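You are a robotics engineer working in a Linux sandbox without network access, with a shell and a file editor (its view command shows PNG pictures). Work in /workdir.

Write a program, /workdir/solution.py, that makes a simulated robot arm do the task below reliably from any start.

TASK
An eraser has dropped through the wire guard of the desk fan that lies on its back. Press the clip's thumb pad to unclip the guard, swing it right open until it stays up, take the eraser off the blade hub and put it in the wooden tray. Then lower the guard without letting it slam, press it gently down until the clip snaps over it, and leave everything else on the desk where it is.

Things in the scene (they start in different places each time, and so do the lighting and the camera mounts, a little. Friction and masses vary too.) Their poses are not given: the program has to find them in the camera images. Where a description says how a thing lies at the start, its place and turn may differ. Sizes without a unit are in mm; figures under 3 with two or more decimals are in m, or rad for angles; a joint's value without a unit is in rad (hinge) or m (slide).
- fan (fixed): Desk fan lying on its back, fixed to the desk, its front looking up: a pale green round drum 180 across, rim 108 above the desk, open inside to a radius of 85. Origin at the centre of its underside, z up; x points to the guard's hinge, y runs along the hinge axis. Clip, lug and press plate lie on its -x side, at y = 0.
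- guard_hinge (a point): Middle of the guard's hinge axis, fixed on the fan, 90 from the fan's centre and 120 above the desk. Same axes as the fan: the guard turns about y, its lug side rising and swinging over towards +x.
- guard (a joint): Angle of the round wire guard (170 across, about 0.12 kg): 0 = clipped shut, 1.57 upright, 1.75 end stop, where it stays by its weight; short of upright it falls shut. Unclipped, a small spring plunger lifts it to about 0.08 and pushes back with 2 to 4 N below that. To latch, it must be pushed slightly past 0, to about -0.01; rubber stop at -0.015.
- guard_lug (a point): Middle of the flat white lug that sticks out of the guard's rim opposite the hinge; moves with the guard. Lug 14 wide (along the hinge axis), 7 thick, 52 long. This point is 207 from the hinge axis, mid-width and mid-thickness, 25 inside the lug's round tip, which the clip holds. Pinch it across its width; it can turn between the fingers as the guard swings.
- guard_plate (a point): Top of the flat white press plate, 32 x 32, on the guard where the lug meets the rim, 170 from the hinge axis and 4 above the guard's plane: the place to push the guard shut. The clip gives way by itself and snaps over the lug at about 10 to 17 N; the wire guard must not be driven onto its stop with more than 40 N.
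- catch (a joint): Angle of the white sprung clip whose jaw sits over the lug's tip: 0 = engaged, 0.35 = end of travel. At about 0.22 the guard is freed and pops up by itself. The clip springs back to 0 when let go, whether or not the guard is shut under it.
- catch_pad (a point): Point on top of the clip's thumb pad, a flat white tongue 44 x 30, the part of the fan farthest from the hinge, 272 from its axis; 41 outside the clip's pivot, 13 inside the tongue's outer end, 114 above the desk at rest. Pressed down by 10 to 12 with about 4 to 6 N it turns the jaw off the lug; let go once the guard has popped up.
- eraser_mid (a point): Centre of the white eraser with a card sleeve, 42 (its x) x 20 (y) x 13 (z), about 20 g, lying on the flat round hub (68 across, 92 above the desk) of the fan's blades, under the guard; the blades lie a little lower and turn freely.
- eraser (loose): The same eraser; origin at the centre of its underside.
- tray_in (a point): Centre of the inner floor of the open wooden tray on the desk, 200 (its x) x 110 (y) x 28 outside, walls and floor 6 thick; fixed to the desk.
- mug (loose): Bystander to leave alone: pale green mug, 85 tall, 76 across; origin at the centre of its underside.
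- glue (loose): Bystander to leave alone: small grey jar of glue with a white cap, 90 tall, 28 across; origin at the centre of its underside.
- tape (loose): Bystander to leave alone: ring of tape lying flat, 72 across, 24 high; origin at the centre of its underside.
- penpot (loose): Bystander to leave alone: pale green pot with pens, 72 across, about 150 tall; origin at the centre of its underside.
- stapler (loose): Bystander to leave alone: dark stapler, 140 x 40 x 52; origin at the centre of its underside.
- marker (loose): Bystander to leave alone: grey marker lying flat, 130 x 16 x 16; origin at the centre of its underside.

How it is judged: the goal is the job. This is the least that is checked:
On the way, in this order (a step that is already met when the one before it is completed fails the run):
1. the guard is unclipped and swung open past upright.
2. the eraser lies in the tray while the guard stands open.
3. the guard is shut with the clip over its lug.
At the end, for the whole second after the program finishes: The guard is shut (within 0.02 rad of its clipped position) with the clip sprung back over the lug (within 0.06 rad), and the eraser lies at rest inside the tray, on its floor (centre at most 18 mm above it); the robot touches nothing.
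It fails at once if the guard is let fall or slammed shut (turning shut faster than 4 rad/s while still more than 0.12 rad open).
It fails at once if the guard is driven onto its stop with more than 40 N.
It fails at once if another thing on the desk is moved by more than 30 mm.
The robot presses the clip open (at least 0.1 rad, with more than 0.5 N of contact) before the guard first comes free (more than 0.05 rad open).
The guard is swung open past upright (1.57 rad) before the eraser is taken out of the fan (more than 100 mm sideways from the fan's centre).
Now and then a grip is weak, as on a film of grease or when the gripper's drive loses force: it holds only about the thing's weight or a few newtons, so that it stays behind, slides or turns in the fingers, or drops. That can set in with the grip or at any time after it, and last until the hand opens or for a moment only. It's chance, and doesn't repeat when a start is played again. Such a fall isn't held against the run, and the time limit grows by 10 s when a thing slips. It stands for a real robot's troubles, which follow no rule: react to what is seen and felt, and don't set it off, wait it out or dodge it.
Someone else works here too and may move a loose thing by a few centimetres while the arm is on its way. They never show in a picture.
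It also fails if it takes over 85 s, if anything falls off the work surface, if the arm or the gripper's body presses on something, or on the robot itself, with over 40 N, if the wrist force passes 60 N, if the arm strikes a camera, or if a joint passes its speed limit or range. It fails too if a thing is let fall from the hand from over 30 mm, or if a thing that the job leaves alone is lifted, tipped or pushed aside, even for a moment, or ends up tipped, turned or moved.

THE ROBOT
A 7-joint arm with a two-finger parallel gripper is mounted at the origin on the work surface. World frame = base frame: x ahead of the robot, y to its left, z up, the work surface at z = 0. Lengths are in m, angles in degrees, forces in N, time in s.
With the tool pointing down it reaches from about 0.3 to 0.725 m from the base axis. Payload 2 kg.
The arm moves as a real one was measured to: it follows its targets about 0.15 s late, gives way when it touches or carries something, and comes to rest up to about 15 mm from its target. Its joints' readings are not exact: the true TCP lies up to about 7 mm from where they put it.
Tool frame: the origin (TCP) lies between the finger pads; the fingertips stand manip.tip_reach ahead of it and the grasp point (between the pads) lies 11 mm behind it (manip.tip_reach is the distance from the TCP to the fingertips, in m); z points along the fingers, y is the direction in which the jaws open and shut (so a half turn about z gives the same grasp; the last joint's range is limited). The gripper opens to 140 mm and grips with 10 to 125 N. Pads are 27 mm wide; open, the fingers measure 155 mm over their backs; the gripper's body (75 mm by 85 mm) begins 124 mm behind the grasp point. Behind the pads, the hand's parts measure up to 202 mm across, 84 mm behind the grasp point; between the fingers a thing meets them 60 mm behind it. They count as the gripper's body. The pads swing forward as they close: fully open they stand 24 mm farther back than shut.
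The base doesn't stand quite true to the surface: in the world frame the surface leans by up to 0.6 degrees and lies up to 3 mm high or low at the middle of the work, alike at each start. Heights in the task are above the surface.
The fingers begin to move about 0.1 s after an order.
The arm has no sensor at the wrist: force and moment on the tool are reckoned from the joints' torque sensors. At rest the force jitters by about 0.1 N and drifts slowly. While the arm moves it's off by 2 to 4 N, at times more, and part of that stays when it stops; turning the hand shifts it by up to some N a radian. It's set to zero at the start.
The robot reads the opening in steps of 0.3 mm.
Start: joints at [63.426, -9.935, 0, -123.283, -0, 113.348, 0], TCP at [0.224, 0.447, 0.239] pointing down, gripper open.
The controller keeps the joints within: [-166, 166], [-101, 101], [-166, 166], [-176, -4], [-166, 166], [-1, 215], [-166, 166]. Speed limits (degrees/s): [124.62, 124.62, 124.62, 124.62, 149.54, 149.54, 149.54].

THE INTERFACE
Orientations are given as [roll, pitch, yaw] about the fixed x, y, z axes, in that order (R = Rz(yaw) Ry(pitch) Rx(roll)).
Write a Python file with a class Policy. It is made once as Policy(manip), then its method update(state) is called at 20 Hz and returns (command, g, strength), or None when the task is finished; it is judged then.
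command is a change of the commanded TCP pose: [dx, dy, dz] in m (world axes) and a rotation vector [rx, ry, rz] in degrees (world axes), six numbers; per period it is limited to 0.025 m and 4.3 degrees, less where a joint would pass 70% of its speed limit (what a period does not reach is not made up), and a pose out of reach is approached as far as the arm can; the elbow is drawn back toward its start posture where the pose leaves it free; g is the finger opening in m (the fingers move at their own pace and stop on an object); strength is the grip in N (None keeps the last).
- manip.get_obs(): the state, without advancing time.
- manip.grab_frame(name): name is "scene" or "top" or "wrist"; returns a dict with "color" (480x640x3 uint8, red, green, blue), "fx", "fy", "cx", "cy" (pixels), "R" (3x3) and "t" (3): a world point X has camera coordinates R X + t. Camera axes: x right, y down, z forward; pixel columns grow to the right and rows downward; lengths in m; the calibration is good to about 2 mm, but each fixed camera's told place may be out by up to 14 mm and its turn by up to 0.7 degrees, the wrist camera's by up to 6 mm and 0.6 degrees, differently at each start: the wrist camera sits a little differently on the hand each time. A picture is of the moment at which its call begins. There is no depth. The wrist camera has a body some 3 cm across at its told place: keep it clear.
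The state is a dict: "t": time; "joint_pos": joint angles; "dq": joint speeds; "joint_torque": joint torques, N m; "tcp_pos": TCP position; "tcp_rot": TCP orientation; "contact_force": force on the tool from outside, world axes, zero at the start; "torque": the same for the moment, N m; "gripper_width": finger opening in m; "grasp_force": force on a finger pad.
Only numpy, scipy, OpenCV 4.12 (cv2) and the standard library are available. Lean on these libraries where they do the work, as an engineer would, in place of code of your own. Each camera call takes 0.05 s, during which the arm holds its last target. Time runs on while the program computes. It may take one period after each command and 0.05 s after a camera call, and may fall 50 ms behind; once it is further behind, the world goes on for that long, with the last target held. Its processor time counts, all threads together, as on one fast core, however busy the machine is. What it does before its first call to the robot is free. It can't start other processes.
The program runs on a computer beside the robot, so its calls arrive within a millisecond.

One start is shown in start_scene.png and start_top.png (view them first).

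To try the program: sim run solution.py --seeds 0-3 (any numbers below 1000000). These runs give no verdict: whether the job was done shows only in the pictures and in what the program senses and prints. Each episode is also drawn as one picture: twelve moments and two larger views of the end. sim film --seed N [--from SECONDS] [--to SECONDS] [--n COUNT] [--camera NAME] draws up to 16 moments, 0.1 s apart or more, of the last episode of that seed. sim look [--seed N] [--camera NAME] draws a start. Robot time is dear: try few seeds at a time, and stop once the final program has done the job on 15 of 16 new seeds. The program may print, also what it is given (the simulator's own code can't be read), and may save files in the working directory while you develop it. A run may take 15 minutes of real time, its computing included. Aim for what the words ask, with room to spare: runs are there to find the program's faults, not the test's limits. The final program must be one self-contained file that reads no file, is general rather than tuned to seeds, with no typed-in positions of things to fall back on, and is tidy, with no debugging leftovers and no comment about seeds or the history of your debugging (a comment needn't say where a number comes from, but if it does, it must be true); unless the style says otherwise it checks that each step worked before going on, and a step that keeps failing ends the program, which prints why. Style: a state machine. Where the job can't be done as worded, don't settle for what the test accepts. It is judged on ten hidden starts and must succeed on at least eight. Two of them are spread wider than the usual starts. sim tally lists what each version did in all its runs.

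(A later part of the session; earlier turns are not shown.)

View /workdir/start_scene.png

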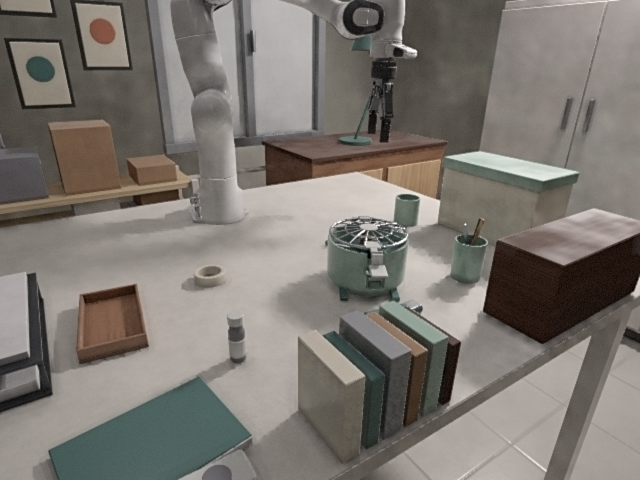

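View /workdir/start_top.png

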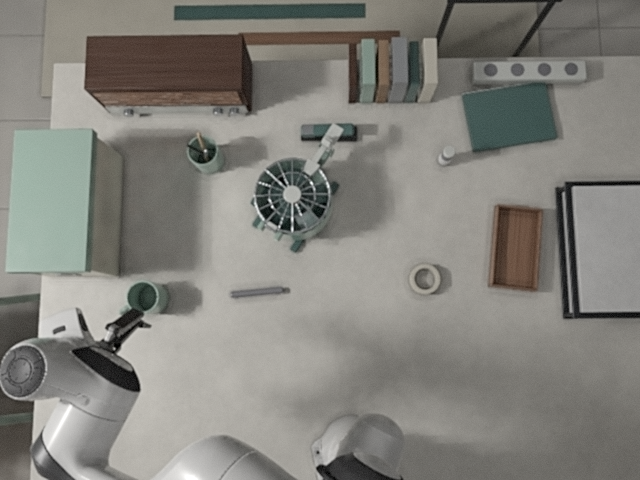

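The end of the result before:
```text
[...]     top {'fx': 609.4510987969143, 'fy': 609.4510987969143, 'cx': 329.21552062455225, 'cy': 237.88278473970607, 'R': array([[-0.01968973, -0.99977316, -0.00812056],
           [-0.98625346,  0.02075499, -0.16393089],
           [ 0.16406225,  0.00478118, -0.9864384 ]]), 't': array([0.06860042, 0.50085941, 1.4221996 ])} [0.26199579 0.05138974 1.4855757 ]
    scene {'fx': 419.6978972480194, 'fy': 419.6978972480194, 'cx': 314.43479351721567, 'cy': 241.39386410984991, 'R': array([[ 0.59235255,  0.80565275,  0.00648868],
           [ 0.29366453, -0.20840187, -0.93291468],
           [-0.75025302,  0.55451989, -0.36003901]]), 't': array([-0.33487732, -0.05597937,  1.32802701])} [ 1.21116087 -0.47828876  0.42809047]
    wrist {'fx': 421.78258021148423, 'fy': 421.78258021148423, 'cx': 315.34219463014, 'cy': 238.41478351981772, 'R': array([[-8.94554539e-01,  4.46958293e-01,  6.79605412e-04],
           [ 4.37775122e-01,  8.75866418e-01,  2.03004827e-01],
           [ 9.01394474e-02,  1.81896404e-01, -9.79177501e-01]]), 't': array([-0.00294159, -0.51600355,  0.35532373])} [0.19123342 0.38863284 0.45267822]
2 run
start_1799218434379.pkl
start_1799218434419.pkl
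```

```bash
cd /workdir; cat > t0.py <<'E'
import cv2,numpy as np,pickle,glob
d=pickle.load(open(sorted(glob.glob('d/start*'))[0],'rb'))
def rect(f,z,x0,x1,y0,y1,res):
    xs=np.arange(x1,x0,-res); ys=np.arange(y1,y0,-res)
    X,Y=np.meshgrid(xs,ys,indexing='ij'); P=np.stack([X,Y,0*X+z],-1)@f['R'].T+f['t']
    return cv2.remap(f['color'],(f['fx']*P[...,0]/P[...,2]+f['cx']).astype('f4'),(f['fy']*P[...,1]/P[...,2]+f['cy']).astype('f4'),cv2.INTER_CUBIC)
a=rect(d['top'],0.122,0.3,0.8,-0.15,0.35,0.0007)
b=cv2.resize(d['scene']['color'][180:340,280:440],(a.shape[0],a.shape[0]),interpolation=cv2.INTER_CUBIC)
cv2.imwrite('v.png',np.hstack([a,b])[...,::-1])
E
python3 t0.py
```

View /workdir/v.png

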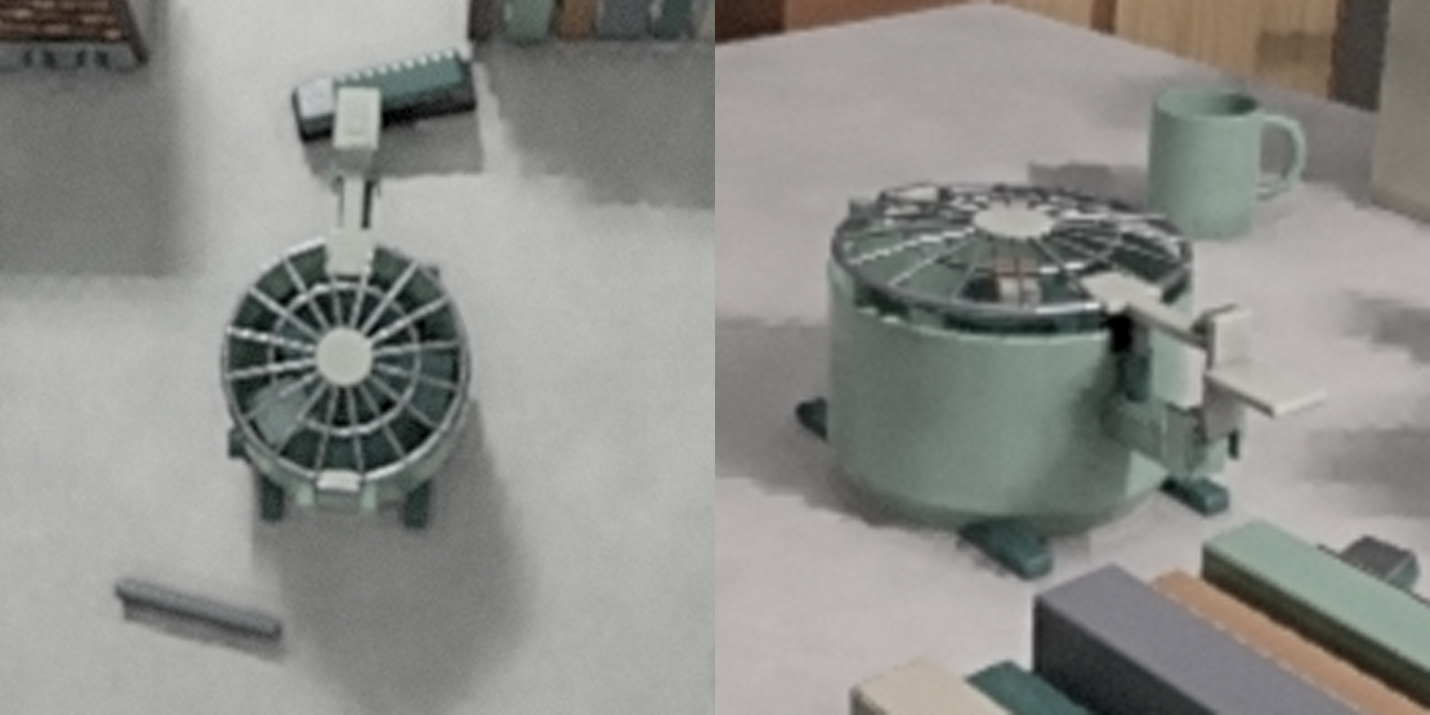

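```bash
cd /workdir; cat > base.py <<'E'
import cv2, numpy as np
from scipy.spatial.transform import Rotation as Rot
DT=0.05
def project(f,P):
    c=np.asarray(P)@f['R'].T+f['t']
    return np.stack([f['fx']*c[...,0]/c[...,2]+f['cx'],f['fy']*c[...,1]/c[...,2]+f['cy']],-1)
def sample(f,img,P):
    uv=project(f,P).astype(np.float32)
    return cv2.remap(img,uv[...,0],uv[...,1],cv2.INTER_LINEAR,borderMode=cv2.BORDER_REPLICATE)
def grid(xs,ys,z):
    X,Y=np.meshgrid(xs,ys,indexing='ij'); return np.stack([X,Y,np.full_like(X,z)],-1)
def find_fan(f):
    res=0.003
    xs=np.arange(0.2,0.85,res); ys=np.arange(-0.45,0.5,res)
    red=np.log(f['color'][...,0].astype('f4')+8)
    im=sample(f,red,grid(xs,ys,0.13))
    k=np.arange(-28,29)*res; r=np.hypot(k[:,None],k[None]); a=np.arctan2(k[:,None],k[None])
    def mean(m): return cv2.filter2D(im,-1,(m/m.sum()).astype('f4'))
    ring=(r>0.026)&(r<0.078)
    sect=[mean(ring&(np.floor(a/(np.pi/3))%6==i)) for i in range(6)]
    sc=mean(r<0.017)-0.5*(np.max(sect,0)+np.mean(sect,0))
    i,j=np.unravel_index(sc.argmax(),sc.shape)
    c=np.array([xs[i],ys[j]])
    ang=np.radians(np.arange(0,360,1.5))
    u,v=[g.ravel() for g in np.meshgrid(np.linspace(0.068,0.084,6),np.linspace(-0.013,0.013,9))]
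    P=np.stack([c[0]+np.outer(np.cos(ang),u)-np.outer(np.sin(ang),v),c[1]+np.outer(np.sin(ang),u)+np.outer(np.cos(ang),v),np.full((len(ang),len(u)),0.124)],-1)
    s=sample(f,red,P); s=s.mean(1)-s.std(1)
    return c,ang[s.argmax()],sc.max(),s.max()-np.median(s)
def down(yaw): return Rot.from_euler('xyz',[np.pi,0,yaw])
E
cat > t1.py <<'E'
from base import *
import pickle,glob
d=pickle.load(open(sorted(glob.glob('d/start*'))[0],'rb'))
f=dict(d['top']); out=[]
for i in range(1,13):
    f['color']=cv2.imread(f'pics/look_{i}.png')[...,::-1].copy()
    c,a,s1,s2=find_fan(f); print(c,np.degrees(a),s1,s2)
    im=f['color'].copy()
    p=project(f,[[*c,0.13],[*(c+0.18*np.array([np.cos(a),np.sin(a)])),0.114]]).astype(int)
    cv2.line(im,tuple(p[0]),tuple(p[1]),(255,0,0),1); out.append(im[90:300,190:440])
cv2.imwrite('v.png',np.vstack([np.hstack(out[k:k+4]) for k in (0,4,8)])[...,::-1])
E
python3 t1.py
```

View /workdir/v.png

```text
[0.542 0.186] 327.0 0.8329787 0.89717484
[0.548 0.108] 358.5 0.80097437 1.169333
[0.47  0.012] 304.5 0.87146044 1.2279804
[0.524 0.093] 27.0 0.8044672 1.1191459
[0.545 0.024] 316.5 0.8458214 0.90794086
[0.518 0.009] 358.5 0.88764334 1.1035595
[0.485 0.153] 358.5 0.51946974 0.69075584
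[0.536 0.156] 325.5 0.8713856 0.99733067
[0.512 0.15 ] 25.5 0.9051137 1.1115377
[0.503 0.096] 24.000000000000004 0.833652 1.0914478
[0.599 0.06 ] 339.0 0.7870598 0.9228611
[0.509 0.141] 319.5 0.8094168 0.98407745
```

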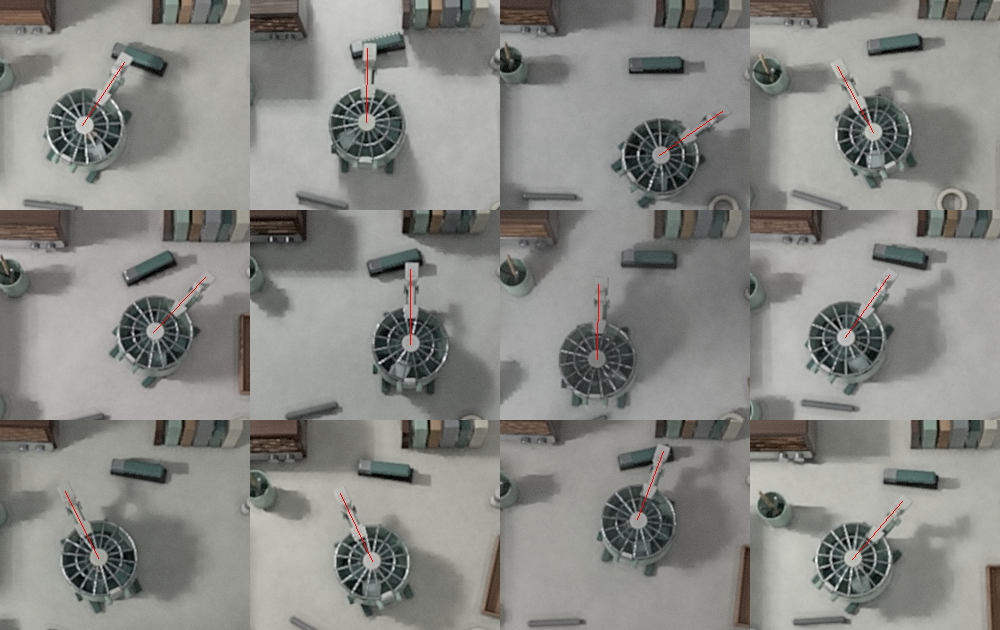

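```bash
cd /workdir; cat base.py > probe1.py; cat >> probe1.py <<'E'
import pickle
class Policy:
    def __init__(s,m):
        s.m=m; s.gen=None; s.g=0.14; s.log=[]; s.fr=[]
    def update(s,st):
        s.st=st; s.p=np.array(st['tcp_pos']); s.R=Rot.from_euler('xyz',st['tcp_rot'],degrees=True)
        if s.gen is None:
            s.cp=s.p.copy(); s.cR=s.R; s.ref=s.p.copy(); s.rR=s.R; s.bias=np.zeros(3); s.gen=s.run()
        try: next(s.gen)
        except StopIteration:
            pickle.dump((s.log,s.fr),open('d/p1.pkl','wb')); return None
        d=s.ref+s.bias-s.cp; r=(s.rR*s.cR.inv()).as_rotvec(degrees=True)
        s.cp=s.cp+d; s.cR=s.rR
        s.log.append(dict(st,ref=s.ref.copy(),cp=s.cp.copy(),cR=s.cR.as_quat()))
        return np.r_[d,r],s.g,20
    def move(s,p,R,v=0.25,w=50):
        p0,R0=s.ref.copy(),s.rR; rv=(R*R0.inv()).as_rotvec()
        T=max(1.5*np.linalg.norm(p-p0)/v,1.5*np.degrees(np.linalg.norm(rv))/w,0.3); n=int(T/DT)+1
        for i in range(1,n+1):
            u=i/n; u=u*u*(3-2*u); s.ref=p0+u*(p-p0); s.rR=Rot.from_rotvec(u*rv)*R0; yield
    def wait(s,t):
        for i in range(int(t/DT)): yield
    def snap(s,tag):
        f=s.m.grab_frame('wrist'); f['st']=s.st; f['tag']=tag; s.fr.append(f)
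        print(tag,s.st['t'],(s.p-s.ref).round(4),(s.R*s.rR.inv()).as_rotvec(degrees=True).round(2),np.round(s.st['contact_force'],1),s.st['gripper_width'],s.m.tip_reach)
    def run(s):
        c,a,_,_=find_fan(s.m.grab_frame('top')); print(c,a)
        a=(a+np.pi)%(2*np.pi)-np.pi
        e=np.array([np.cos(a),np.sin(a),0]); n=np.array([-e[1],e[0],0]); C=np.r_[c,0]; Z=np.array([0,0,1.])
        s.snap('start')
        yield from s.move(C+0.1*e+0.25*Z,down(a)); yield from s.wait(1); s.snap('a')
        yield from s.move(C+0.1*e+0.18*Z,down(a)); yield from s.wait(1); s.snap('b')
        s.g=0.04
        yield from s.move(C+0.18*e+0.18*Z,down(a)); yield from s.wait(1); s.snap('c')
        s.g=0.0
        yield from s.move(C+0.12*e+0.18*Z,down(a)); yield from s.wait(1); s.snap('d')
        s.g=0.14
        yield from s.move(C+0.12*e+0.19*Z-0.08*n,down(a+np.pi/2)); yield from s.wait(1); s.snap('e')
        yield from s.move(C+0.12*e+0.17*Z-0.06*n,Rot.from_rotvec(e*0.6)*down(a+np.pi/2)); yield from s.wait(1); s.snap('f')
E
sim run probe1.py --seeds 0; python3 -c "
import pickle,cv2,numpy as np
l,fr=pickle.load(open('d/p1.pkl','rb'))
im=[f['color'] for f in fr[1:]]
cv2.imwrite('v.png',np.vstack([np.hstack(im[:3]),np.hstack(im[3:])])[...,::-1])"
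```

View /workdir/v.png

```text
seed 0: ran (16.05 s)
  peaks (forces smoothed over 0.04 s; joint_speed as a share of its limit): {'wrist_N': 2.91, 'joint_speed': 0.46}
  printed:
    [0.554 0.156] 5.733406592801373
    start 0.0 [0. 0. 0.] [0. 0. 0.] [0. 0. 0.] 0.139909 0.008
    a 4.35 [ 0.0036  0.0009 -0.0022] [ 0.13 -1.19  1.27] [  5.7 -10.2  -0.6] 0.139909 0.008
    b 5.85 [-0.0012  0.0013 -0.002 ] [0.16 0.91 1.1 ] [  5.5 -10.4  -1. ] 0.139909 0.008
    c 7.4 [ 0.0039  0.0017 -0.0022] [ 0.08 -1.13 -0.52] [ 5.7 -9.7 -0.6] 0.039974 0.008
    d 8.85 [-0.0013  0.0016 -0.0012] [0.24 1.18 0.92] [  6.2 -10.    0.1] 0.0 0.008
    e 12.6 [-0.001   0.0028 -0.0017] [ 0.58  1.52 -0.99] [ 0.6  0.5 -1. ] 0.139909 0.008
    f 14.7 [-0.0018  0.0004 -0.0036] [0.47 1.73 0.44] [-0.8 -0.7  4.5] 0.139909 0.008
seed 0 drawn, picture: /workdir/pics/film_3_0.png
1 run
```

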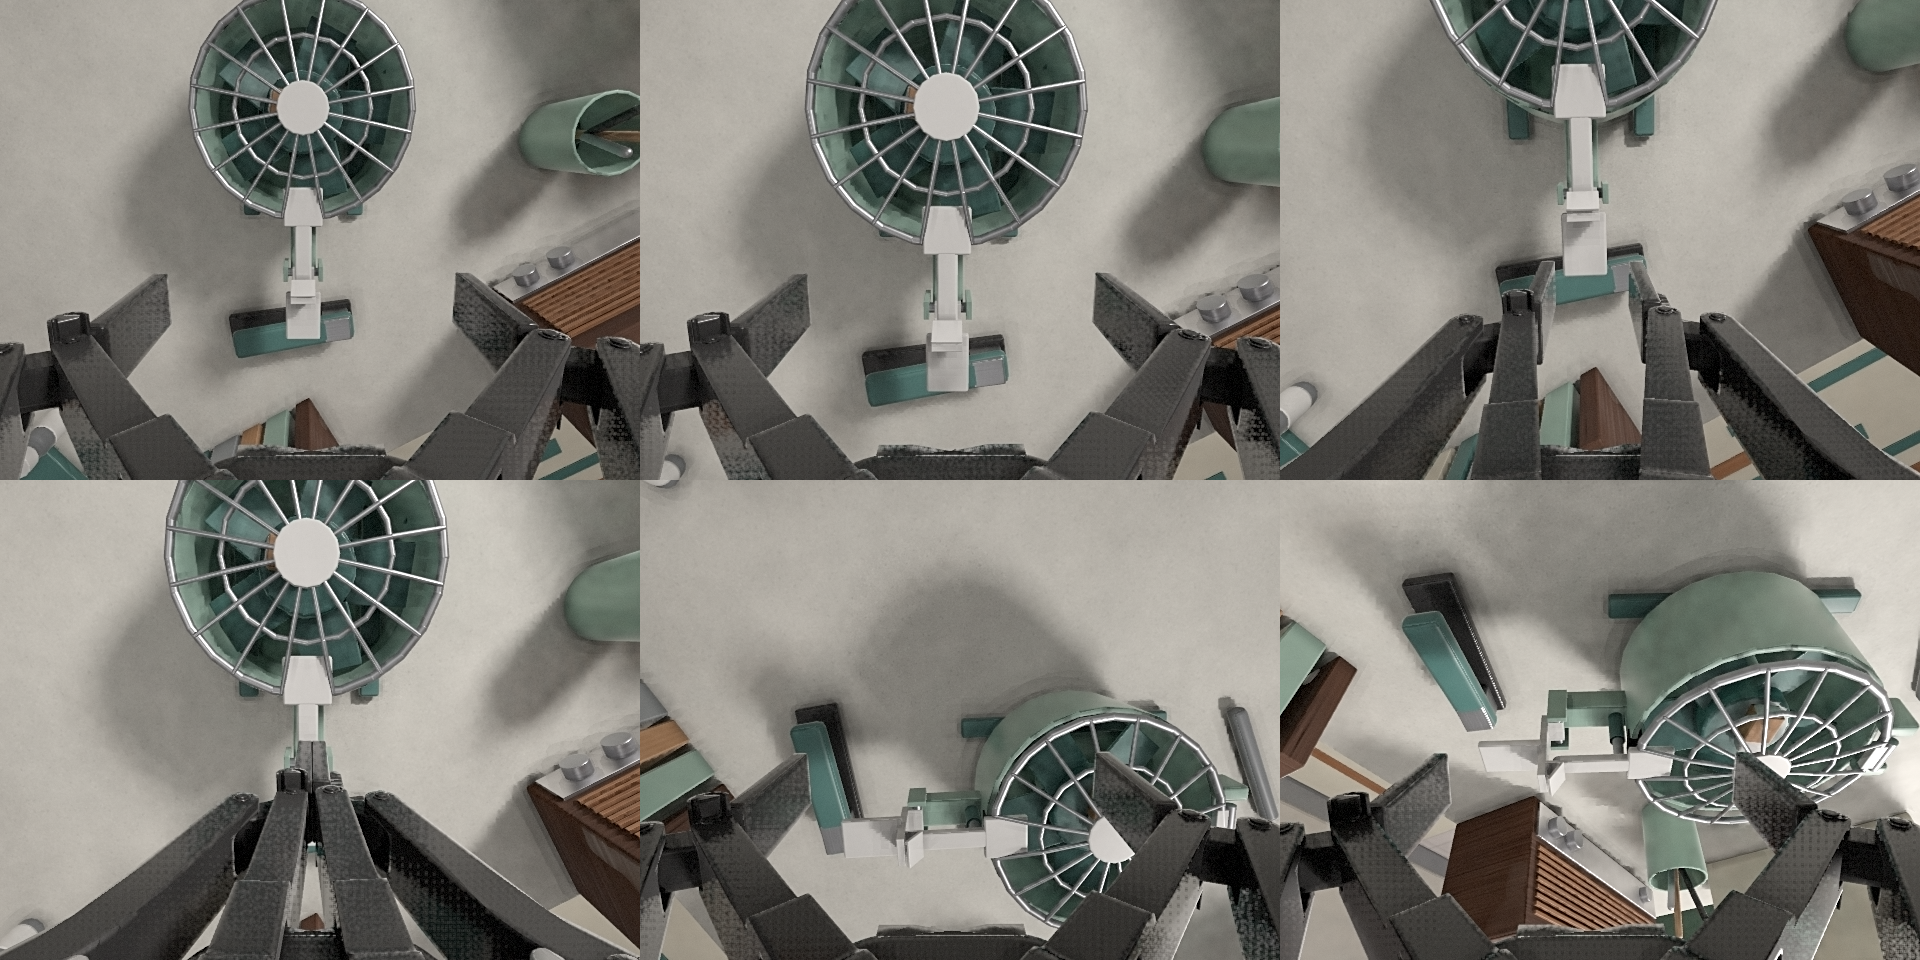

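```bash
cd /workdir; python3 -c "
import pickle,cv2,numpy as np
l,fr=pickle.load(open('d/p1.pkl','rb'))
def z(i,x,y,w=200,h=200): return cv2.resize(fr[i]['color'][y:y+h,x:x+w],None,fx=4,fy=4,interpolation=cv2.INTER_CUBIC)
cv2.imwrite('v.png',np.vstack([np.hstack([z(2,210,195),z(3,210,150)]),np.hstack([z(5,190,260),z(6,190,170)])])[...,::-1])
import matplotlib
" ; python3 -c "
import pickle,numpy as np
from scipy.spatial.transform import Rotation as Rot
np.set_printoptions(suppress=True,linewidth=200)
l,fr=pickle.load(open('/workdir/d/p1.pkl','rb'))
for x in l[40:175:2]: print(round(x['t'],2),(x['ref']*1e3).round(1),((x['tcp_pos']-x['ref'])*1e3).round(1),(Rot.from_euler('xyz',x['tcp_rot'],degrees=True)*Rot.from_quat(x['cR']).inv()).as_rotvec(degrees=True).round(1),x['contact_force'].round(1),x['joint_pos'].round(0),x['gripper_width'])
for f in fr:
  R=Rot.from_euler('xyz',f['st']['tcp_rot'],degrees=True).as_matrix(); print(R.T@(-f['R'].T@f['t']-f['st']['tcp_pos']), Rot.from_matrix(R.T@f['R'].T).as_euler('xyz',degrees=True))
"
```

View /workdir/v.png

```text
2.1 [511.1 209.6 246.2] [-37.9  26.7  -1.4] [ 0.6 -0.9 11.1] [ 5.  -4.  -1.4] [  41.   -6.  -14. -118.   -1.  113.   19.] 0.139909
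2.2 [528.7 195.1 246.7] [-35.4  24.9  -1.6] [ 0.3 -1.2 10.9] [ 5.5 -3.9 -0.8] [  39.   -5.  -14. -117.   -1.  113.   20.] 0.139909
2.3 [545.4 181.3 247.2] [-32.5  22.6  -1.6] [-0.1 -1.6 10.6] [ 4.9 -4.4 -0.3] [  37.   -3.  -15. -114.   -1.  113.   22.] 0.139909
2.4 [561.3 168.2 247.7] [-29.5  20.8  -1.6] [-0.3 -2.  10.3] [ 5.8 -5.7 -1.3] [  36.   -1.  -16. -112.   -1.  113.   24.] 0.139909
2.5 [576.1 155.9 248.1] [-27.2  19.1  -1.7] [-0.4 -2.2  9.8] [ 6.5 -6.9 -1.3] [  34.    1.  -16. -110.   -1.  113.   26.] 0.139909
2.6 [589.7 144.7 248.5] [-25.2  17.2  -1.7] [-0.5 -2.2  9.2] [ 6.9 -7.2 -0.6] [  32.    3.  -16. -108.   -0.  113.   27.] 0.139909
2.7 [602.  134.5 248.9] [-23.   15.1  -1.6] [-0.6 -2.2  8.6] [ 6.4 -7.9 -0.9] [  31.    5.  -17. -105.    1.  112.   29.] 0.139909
2.8 [612.8 125.6 249.2] [-20.4  12.9  -1.6] [-0.6 -2.1  7.9] [ 6.4 -8.4 -0.5] [  29.    7.  -17. -103.    1.  111.   30.] 0.139909
2.9 [621.9 118.1 249.5] [-17.5  10.6  -1.7] [-0.7 -2.   7.1] [ 6.8 -8.9 -0.3] [  28.    9.  -17. -100.    2.  111.   31.] 0.139909
3.0 [629.3 112.  249.7] [-14.2   7.8  -1.7] [-0.7 -2.   6.2] [ 7.  -8.8 -0.5] [ 27.  11. -17. -98.   2. 110.  33.] 0.139909
3.1 [634.7 107.5 249.9] [-10.4   4.7  -1.8] [-0.8 -1.9  5.2] [ 7.7 -9.  -0.7] [ 26.  12. -17. -96.   3. 109.  34.] 0.139909
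3.2 [638.1 104.7 250. ] [-6.3  1.3 -1.8] [-0.9 -1.8  4.2] [  7.  -10.1  -0.6] [ 25.  14. -17. -94.   3. 109.  35.] 0.139909
3.3 [639.3 103.8 250. ] [-1.8 -2.4 -1.8] [-0.9 -1.7  3. ] [  6.6 -10.1  -0.2] [ 24.  15. -17. -93.   3. 108.  36.] 0.139909
3.4 [639.3 103.8 250. ] [ 1.9 -4.8 -1.9] [-1.  -1.6  2.1] [  6.2 -10.4   0.1] [ 24.  15. -16. -92.   3. 108.  36.] 0.139909
3.5 [639.3 103.8 250. ] [ 3.5 -4.9 -2. ] [-1.  -1.5  1.7] [  5.7 -10.    0.1] [ 23.  16. -16. -91.   3. 107.  37.] 0.139909
3.6 [639.3 103.8 250. ] [ 3.6 -3.6 -2. ] [-0.8 -1.4  1.5] [ 5.4 -9.9 -0.2] [ 23.  16. -15. -91.   3. 107.  37.] 0.139909
3.7 [639.3 103.8 250. ] [ 3.4 -2.5 -1.8] [-0.7 -1.3  1.4] [  5.5 -10.   -0.3] [ 22.  16. -15. -91.   3. 107.  37.] 0.139909
3.8 [639.3 103.8 250. ] [ 3.5 -1.9 -1.7] [-0.6 -1.3  1.4] [  5.5 -10.2  -0.5] [ 22.  16. -14. -91.   3. 107.  37.] 0.139909
3.9 [639.3 103.8 250. ] [ 3.5 -1.6 -1.9] [-0.4 -1.3  1.4] [  5.6 -10.4  -0.4] [ 21.  16. -14. -91.   3. 107.  37.] 0.139909
4.0 [639.3 103.8 250. ] [ 3.5 -1.1 -2. ] [-0.3 -1.3  1.3] [  5.3 -10.1  -0.4] [ 21.  16. -13. -91.   3. 107.  37.] 0.139909
4.1 [639.3 103.8 250. ] [ 3.5 -0.5 -2.1] [-0.2 -1.2  1.3] [  5.4 -10.1  -0.3] [ 20.  16. -13. -90.   3. 107.  37.] 0.139909
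4.2 [639.3 103.8 250. ] [ 3.6  0.1 -2.1] [-0.  -1.2  1.3] [ 5.5 -9.9 -0.3] [ 20.  16. -12. -90.   3. 107.  37.] 0.139909
4.3 [639.3 103.8 250. ] [ 3.6  0.6 -2.2] [ 0.1 -1.2  1.3] [  5.8 -10.   -0.5] [ 19.  16. -12. -90.   3. 107.  37.] 0.139909
4.45 [639.3 103.8 241.2] [3.6 1.3 6.6] [ 0.2 -1.2  1.2] [  5.7 -10.   -0.8] [ 19.  16. -11. -90.   3. 107.  38.] 0.139909
4.55 [639.3 103.8 220.8] [ 3.5  1.6 26.7] [ 0.3 -1.1  1.2] [  5.8 -10.1   0.2] [ 19.  16. -11. -90.   3. 107.  38.] 0.139909
4.65 [639.3 103.8 198.1] [ 1.8  1.6 44.4] [ 0.3 -0.7  1.2] [  5.9 -10.1   2.1] [ 18.  16. -10. -91.   3. 107.  38.] 0.139909
4.75 [639.3 103.8 182.4] [-3.3  0.7 42.7] [0.1 0.6 1.2] [  5.6 -10.4   1.2] [ 18.  17. -10. -92.   3. 108.  38.] 0.139909
4.85 [639.3 103.8 180. ] [-4.6 -0.1 19.4] [-0.1  1.2  1.1] [  6.  -10.5  -1.4] [ 18.  18. -10. -94.   3. 110.  38.] 0.139909
4.95 [639.3 103.8 180. ] [-4.2 -0.4 -2. ] [-0.2  1.5  1.1] [ 5.9 -9.7 -4.4] [ 17.  19.  -9. -95.   3. 113.  38.] 0.139909
5.05 [639.3 103.8 180. ] [-3.  -0.  -8.3] [-0.2  1.5  1.1] [ 5.9 -9.9 -2.8] [ 17.  20.  -9. -96.   3. 113.  38.] 0.139909
5.15 [639.3 103.8 180. ] [-1.9  0.6 -5.7] [-0.1  1.2  1.1] [  5.2 -10.4  -1.2] [ 17.  19.  -9. -96.   3. 113.  38.] 0.139909
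5.25 [639.3 103.8 180. ] [-1.2  1.  -2.6] [0.1 0.9 1.1] [  5.1 -10.8  -0.5] [ 17.  19.  -8. -96.   3. 113.  38.] 0.139909
5.35 [639.3 103.8 180. ] [-1.   1.2 -1.5] [0.1 0.8 1.1] [  5.4 -10.3  -0.6] [ 16.  19.  -8. -96.   3. 113.  38.] 0.139909
5.45 [639.3 103.8 180. ] [-1.1  1.3 -1.6] [0.2 0.9 1.1] [  5.5 -10.4  -0.7] [ 16.  19.  -8. -96.   3. 113.  38.] 0.139909
5.55 [639.3 103.8 180. ] [-1.1  1.3 -1.7] [0.2 0.9 1.1] [  5.5 -10.4  -0.9] [ 16.  19.  -8. -96.   3. 113.  38.] 0.139909
5.65 [639.3 103.8 180. ] [-1.2  1.4 -1.8] [0.2 0.9 1.1] [  5.3 -10.4  -1.1] [ 16.  19.  -7. -96.   3. 113.  38.] 0.139909
5.75 [639.3 103.8 180. ] [-1.2  1.3 -1.9] [0.2 0.9 1.1] [  5.5 -10.5  -1.2] [ 15.  19.  -7. -96.   3. 113.  38.] 0.139909
5.85 [641.2 102.6 180. ] [-3.1  2.5 -2. ] [0.2 0.9 1.1] [  5.5 -10.4  -1. ] [ 15.  19.  -7. -96.   3. 113.  38.] 0.139909
6.0 [654.   94.7 180. ] [-16.   10.3  -2.2] [0.2 0.9 1.1] [  5.6 -10.2  -1. ] [ 15.  19.  -6. -96.   3. 113.  38.] 0.139909
6.1 [673.4  82.9 180. ] [-34.9  20.4  -2. ] [0.1 0.9 1. ] [ 4.8 -8.6 -2.1] [ 15.  19.  -6. -96.   3. 113.  38.] 0.11764500000000001
6.2 [692.7  71.  180. ] [-47.4  24.9   0.5] [0.1 0.4 0.4] [ 4.6 -9.2 -1.4] [ 14.  19.  -6. -95.   2. 113.  38.] 0.09259800000000001
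6.3 [705.6  63.1 180. ] [-41.7  19.9   4.1] [ 0.  -0.8 -0.5] [ 4.8 -9.4 -0.2] [ 13.  21.  -6. -92.   2. 113.  38.] 0.067551
6.4 [707.5  62.  180. ] [-20.4   5.9   4.5] [-0.2 -1.8 -0.9] [  6.9 -11.2   0.8] [ 11.  24.  -6. -87.   2. 113.  37.] 0.042757
6.5 [707.5  62.  180. ] [-4.2 -4.7  0.5] [-0.5 -1.9 -1. ] [  7.  -12.1   0.6] [ 10.  27.  -6. -83.   2. 112.  36.] 0.039974
6.6 [707.5  62.  180. ] [ 2.9 -5.7 -4.3] [-0.5 -1.6 -1. ] [  6.8 -11.3  -0.5] [  9.  29.  -6. -81.   2. 111.  36.] 0.039974
6.7 [707.5  62.  180. ] [ 4.4 -1.7 -5.4] [-0.4 -1.3 -0.7] [ 6.4 -9.4 -0.8] [  9.  30.  -6. -80.   2. 111.  36.] 0.039974
6.8 [707.5  62.  180. ] [ 4.2  0.8 -3.4] [-0.3 -1.3 -0.5] [ 5.3 -9.3 -0.3] [  9.  30.  -5. -79.   2. 110.  36.] 0.039974
6.9 [707.5  62.  180. ] [ 4.3  0.8 -1.9] [-0.3 -1.2 -0.5] [ 5.4 -9.6 -0.1] [  9.  30.  -5. -79.   2. 110.  36.] 0.039974
7.0 [707.5  62.  180. ] [ 4.2  0.3 -1.9] [-0.2 -1.2 -0.6] [ 5.3 -9.5 -0.8] [  9.  30.  -5. -79.   2. 110.  36.] 0.039974
7.1 [707.5  62.  180. ] [ 4.   0.4 -2. ] [-0.2 -1.2 -0.6] [ 5.3 -9.5 -0.7] [  9.  30.  -5. -79.   2. 110.  36.] 0.039974
7.2 [707.5  62.  180. ] [ 4.   0.8 -2. ] [-0.1 -1.2 -0.6] [ 5.5 -9.3 -0.6] [  9.  30.  -5. -79.   2. 110.  36.] 0.039974
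7.3 [707.5  62.  180. ] [ 3.9  1.4 -2.1] [ 0.  -1.1 -0.5] [ 5.7 -9.6 -0.7] [  9.  30.  -5. -79.   2. 110.  36.] 0.039974
7.4 [705.3  63.3 180. ] [ 6.1  0.3 -2.2] [ 0.1 -1.1 -0.5] [ 5.7 -9.7 -0.6] [  9.  30.  -5. -79.   2. 110.  36.] 0.039974
7.55 [691.3  71.9 180. ] [20.  -8.2 -2.2] [ 0.1 -1.1 -0.5] [ 5.8 -9.9 -0.7] [  8.  30.  -4. -79.   2. 110.  36.] 0.039974
7.65 [672.5  83.4 180. ] [ 38.2 -17.7  -2.5] [ 0.2 -1.  -0.3] [  6.8 -10.9  -0.3] [  8.  30.  -4. -79.   2. 110.  36.] 0.01771
7.75 [658.5  92.  180. ] [ 45.7 -18.1  -4.2] [ 0.5 -0.5  0.3] [  8.3 -10.6  -1.1] [  8.  29.  -3. -80.   2. 110.  36.] 0.000253
7.85 [656.3  93.3 180. ] [31.3 -6.8 -5.4] [0.7 0.5 0.8] [  7.7 -10.1  -1.1] [  9.  28.  -3. -83.   2. 110.  37.] 0.0
7.95 [656.3  93.3 180. ] [12.5  3.9 -3.2] [0.5 1.4 1.1] [ 5.4 -8.5 -1.2] [ 10.  25.  -2. -86.   2. 110.  38.] 0.0
8.05 [656.3  93.3 180. ] [1.9 6.5 0.5] [0.3 1.5 1.2] [ 5.8 -8.3 -0.1] [ 10.  23.  -2. -89.   1. 110.  38.] 0.0
8.15 [656.3  93.3 180. ] [-1.4  4.   1.9] [0.3 1.4 1.1] [ 6.2 -9.6  0.1] [ 10.  22.  -2. -90.   1. 111.  38.] 0.0
8.25 [656.3  93.3 180. ] [-1.6  2.1  0.5] [0.3 1.3 0.9] [  6.6 -10.2  -0.3] [ 10.  22.  -2. -90.   1. 111.  38.] 0.0
8.35 [656.3  93.3 180. ] [-1.7  1.8 -1. ] [0.3 1.2 0.9] [ 6.2 -9.9  0. ] [ 10.  22.  -2. -91.   1. 111.  38.] 0.0
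8.45 [656.3  93.3 180. ] [-1.6  1.8 -1.2] [0.3 1.2 0.9] [ 6.1 -9.7  0.4] [ 10.  22.  -2. -91.   1. 112.  38.] 0.0
8.55 [656.3  93.3 180. ] [-1.4  1.8 -1.2] [0.3 1.2 0.9] [ 6.1 -9.8  0.2] [ 10.  22.  -2. -91.   1. 112.  38.] 0.0
8.65 [656.3  93.3 180. ] [-1.4  1.7 -1.2] [0.3 1.2 0.9] [  6.2 -10.    0.2] [ 10.  22.  -2. -91.   1. 112.  38.] 0.0
8.75 [656.3  93.3 180. ] [-1.4  1.7 -1.2] [0.3 1.2 0.9] [  6.1 -10.    0. ] [ 10.  22.  -2. -91.   1. 112.  38.] 0.0
8.85 [656.3  93.2 180. ] [-1.3  1.7 -1.2] [0.2 1.2 0.8] [  6.2 -10.    0.1] [ 10.  22.  -2. -91.   1. 112.  38.] 0.0
9.0 [655.9  92.7 180.1] [-1.   2.1 -1.3] [0.2 1.2 0.1] [  6.1 -10.    0.2] [ 10.  22.  -2. -91.   1. 112.  38.] 0.0
[-0.06748113 -0.00282486 -0.21481891] [-11.88268186   0.03897273 -90.02530879]
[-0.06748709 -0.00283354 -0.21481968] [-11.88244903   0.03892876 -90.02567255]
[-0.06748422 -0.00282853 -0.2148148 ] [-11.88131836   0.03823912 -90.0247572 ]
[-0.06747942 -0.00282667 -0.21481958] [-11.882285     0.03901445 -90.02449359]
[-0.06748026 -0.00282898 -0.21482609] [-11.88281065   0.03889719 -90.025032  ]
[-0.06748852 -0.00282455 -0.21481987] [-11.8820926    0.03881413 -90.02375044]
[-0.06747718 -0.00282979 -0.21481691] [-11.88221992   0.03965585 -90.02605446]
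Traceback (most recent call last):
  File "<string>", line 6, in <module>
    import matplotlib
ModuleNotFoundError: No module named 'matplotlib'
```

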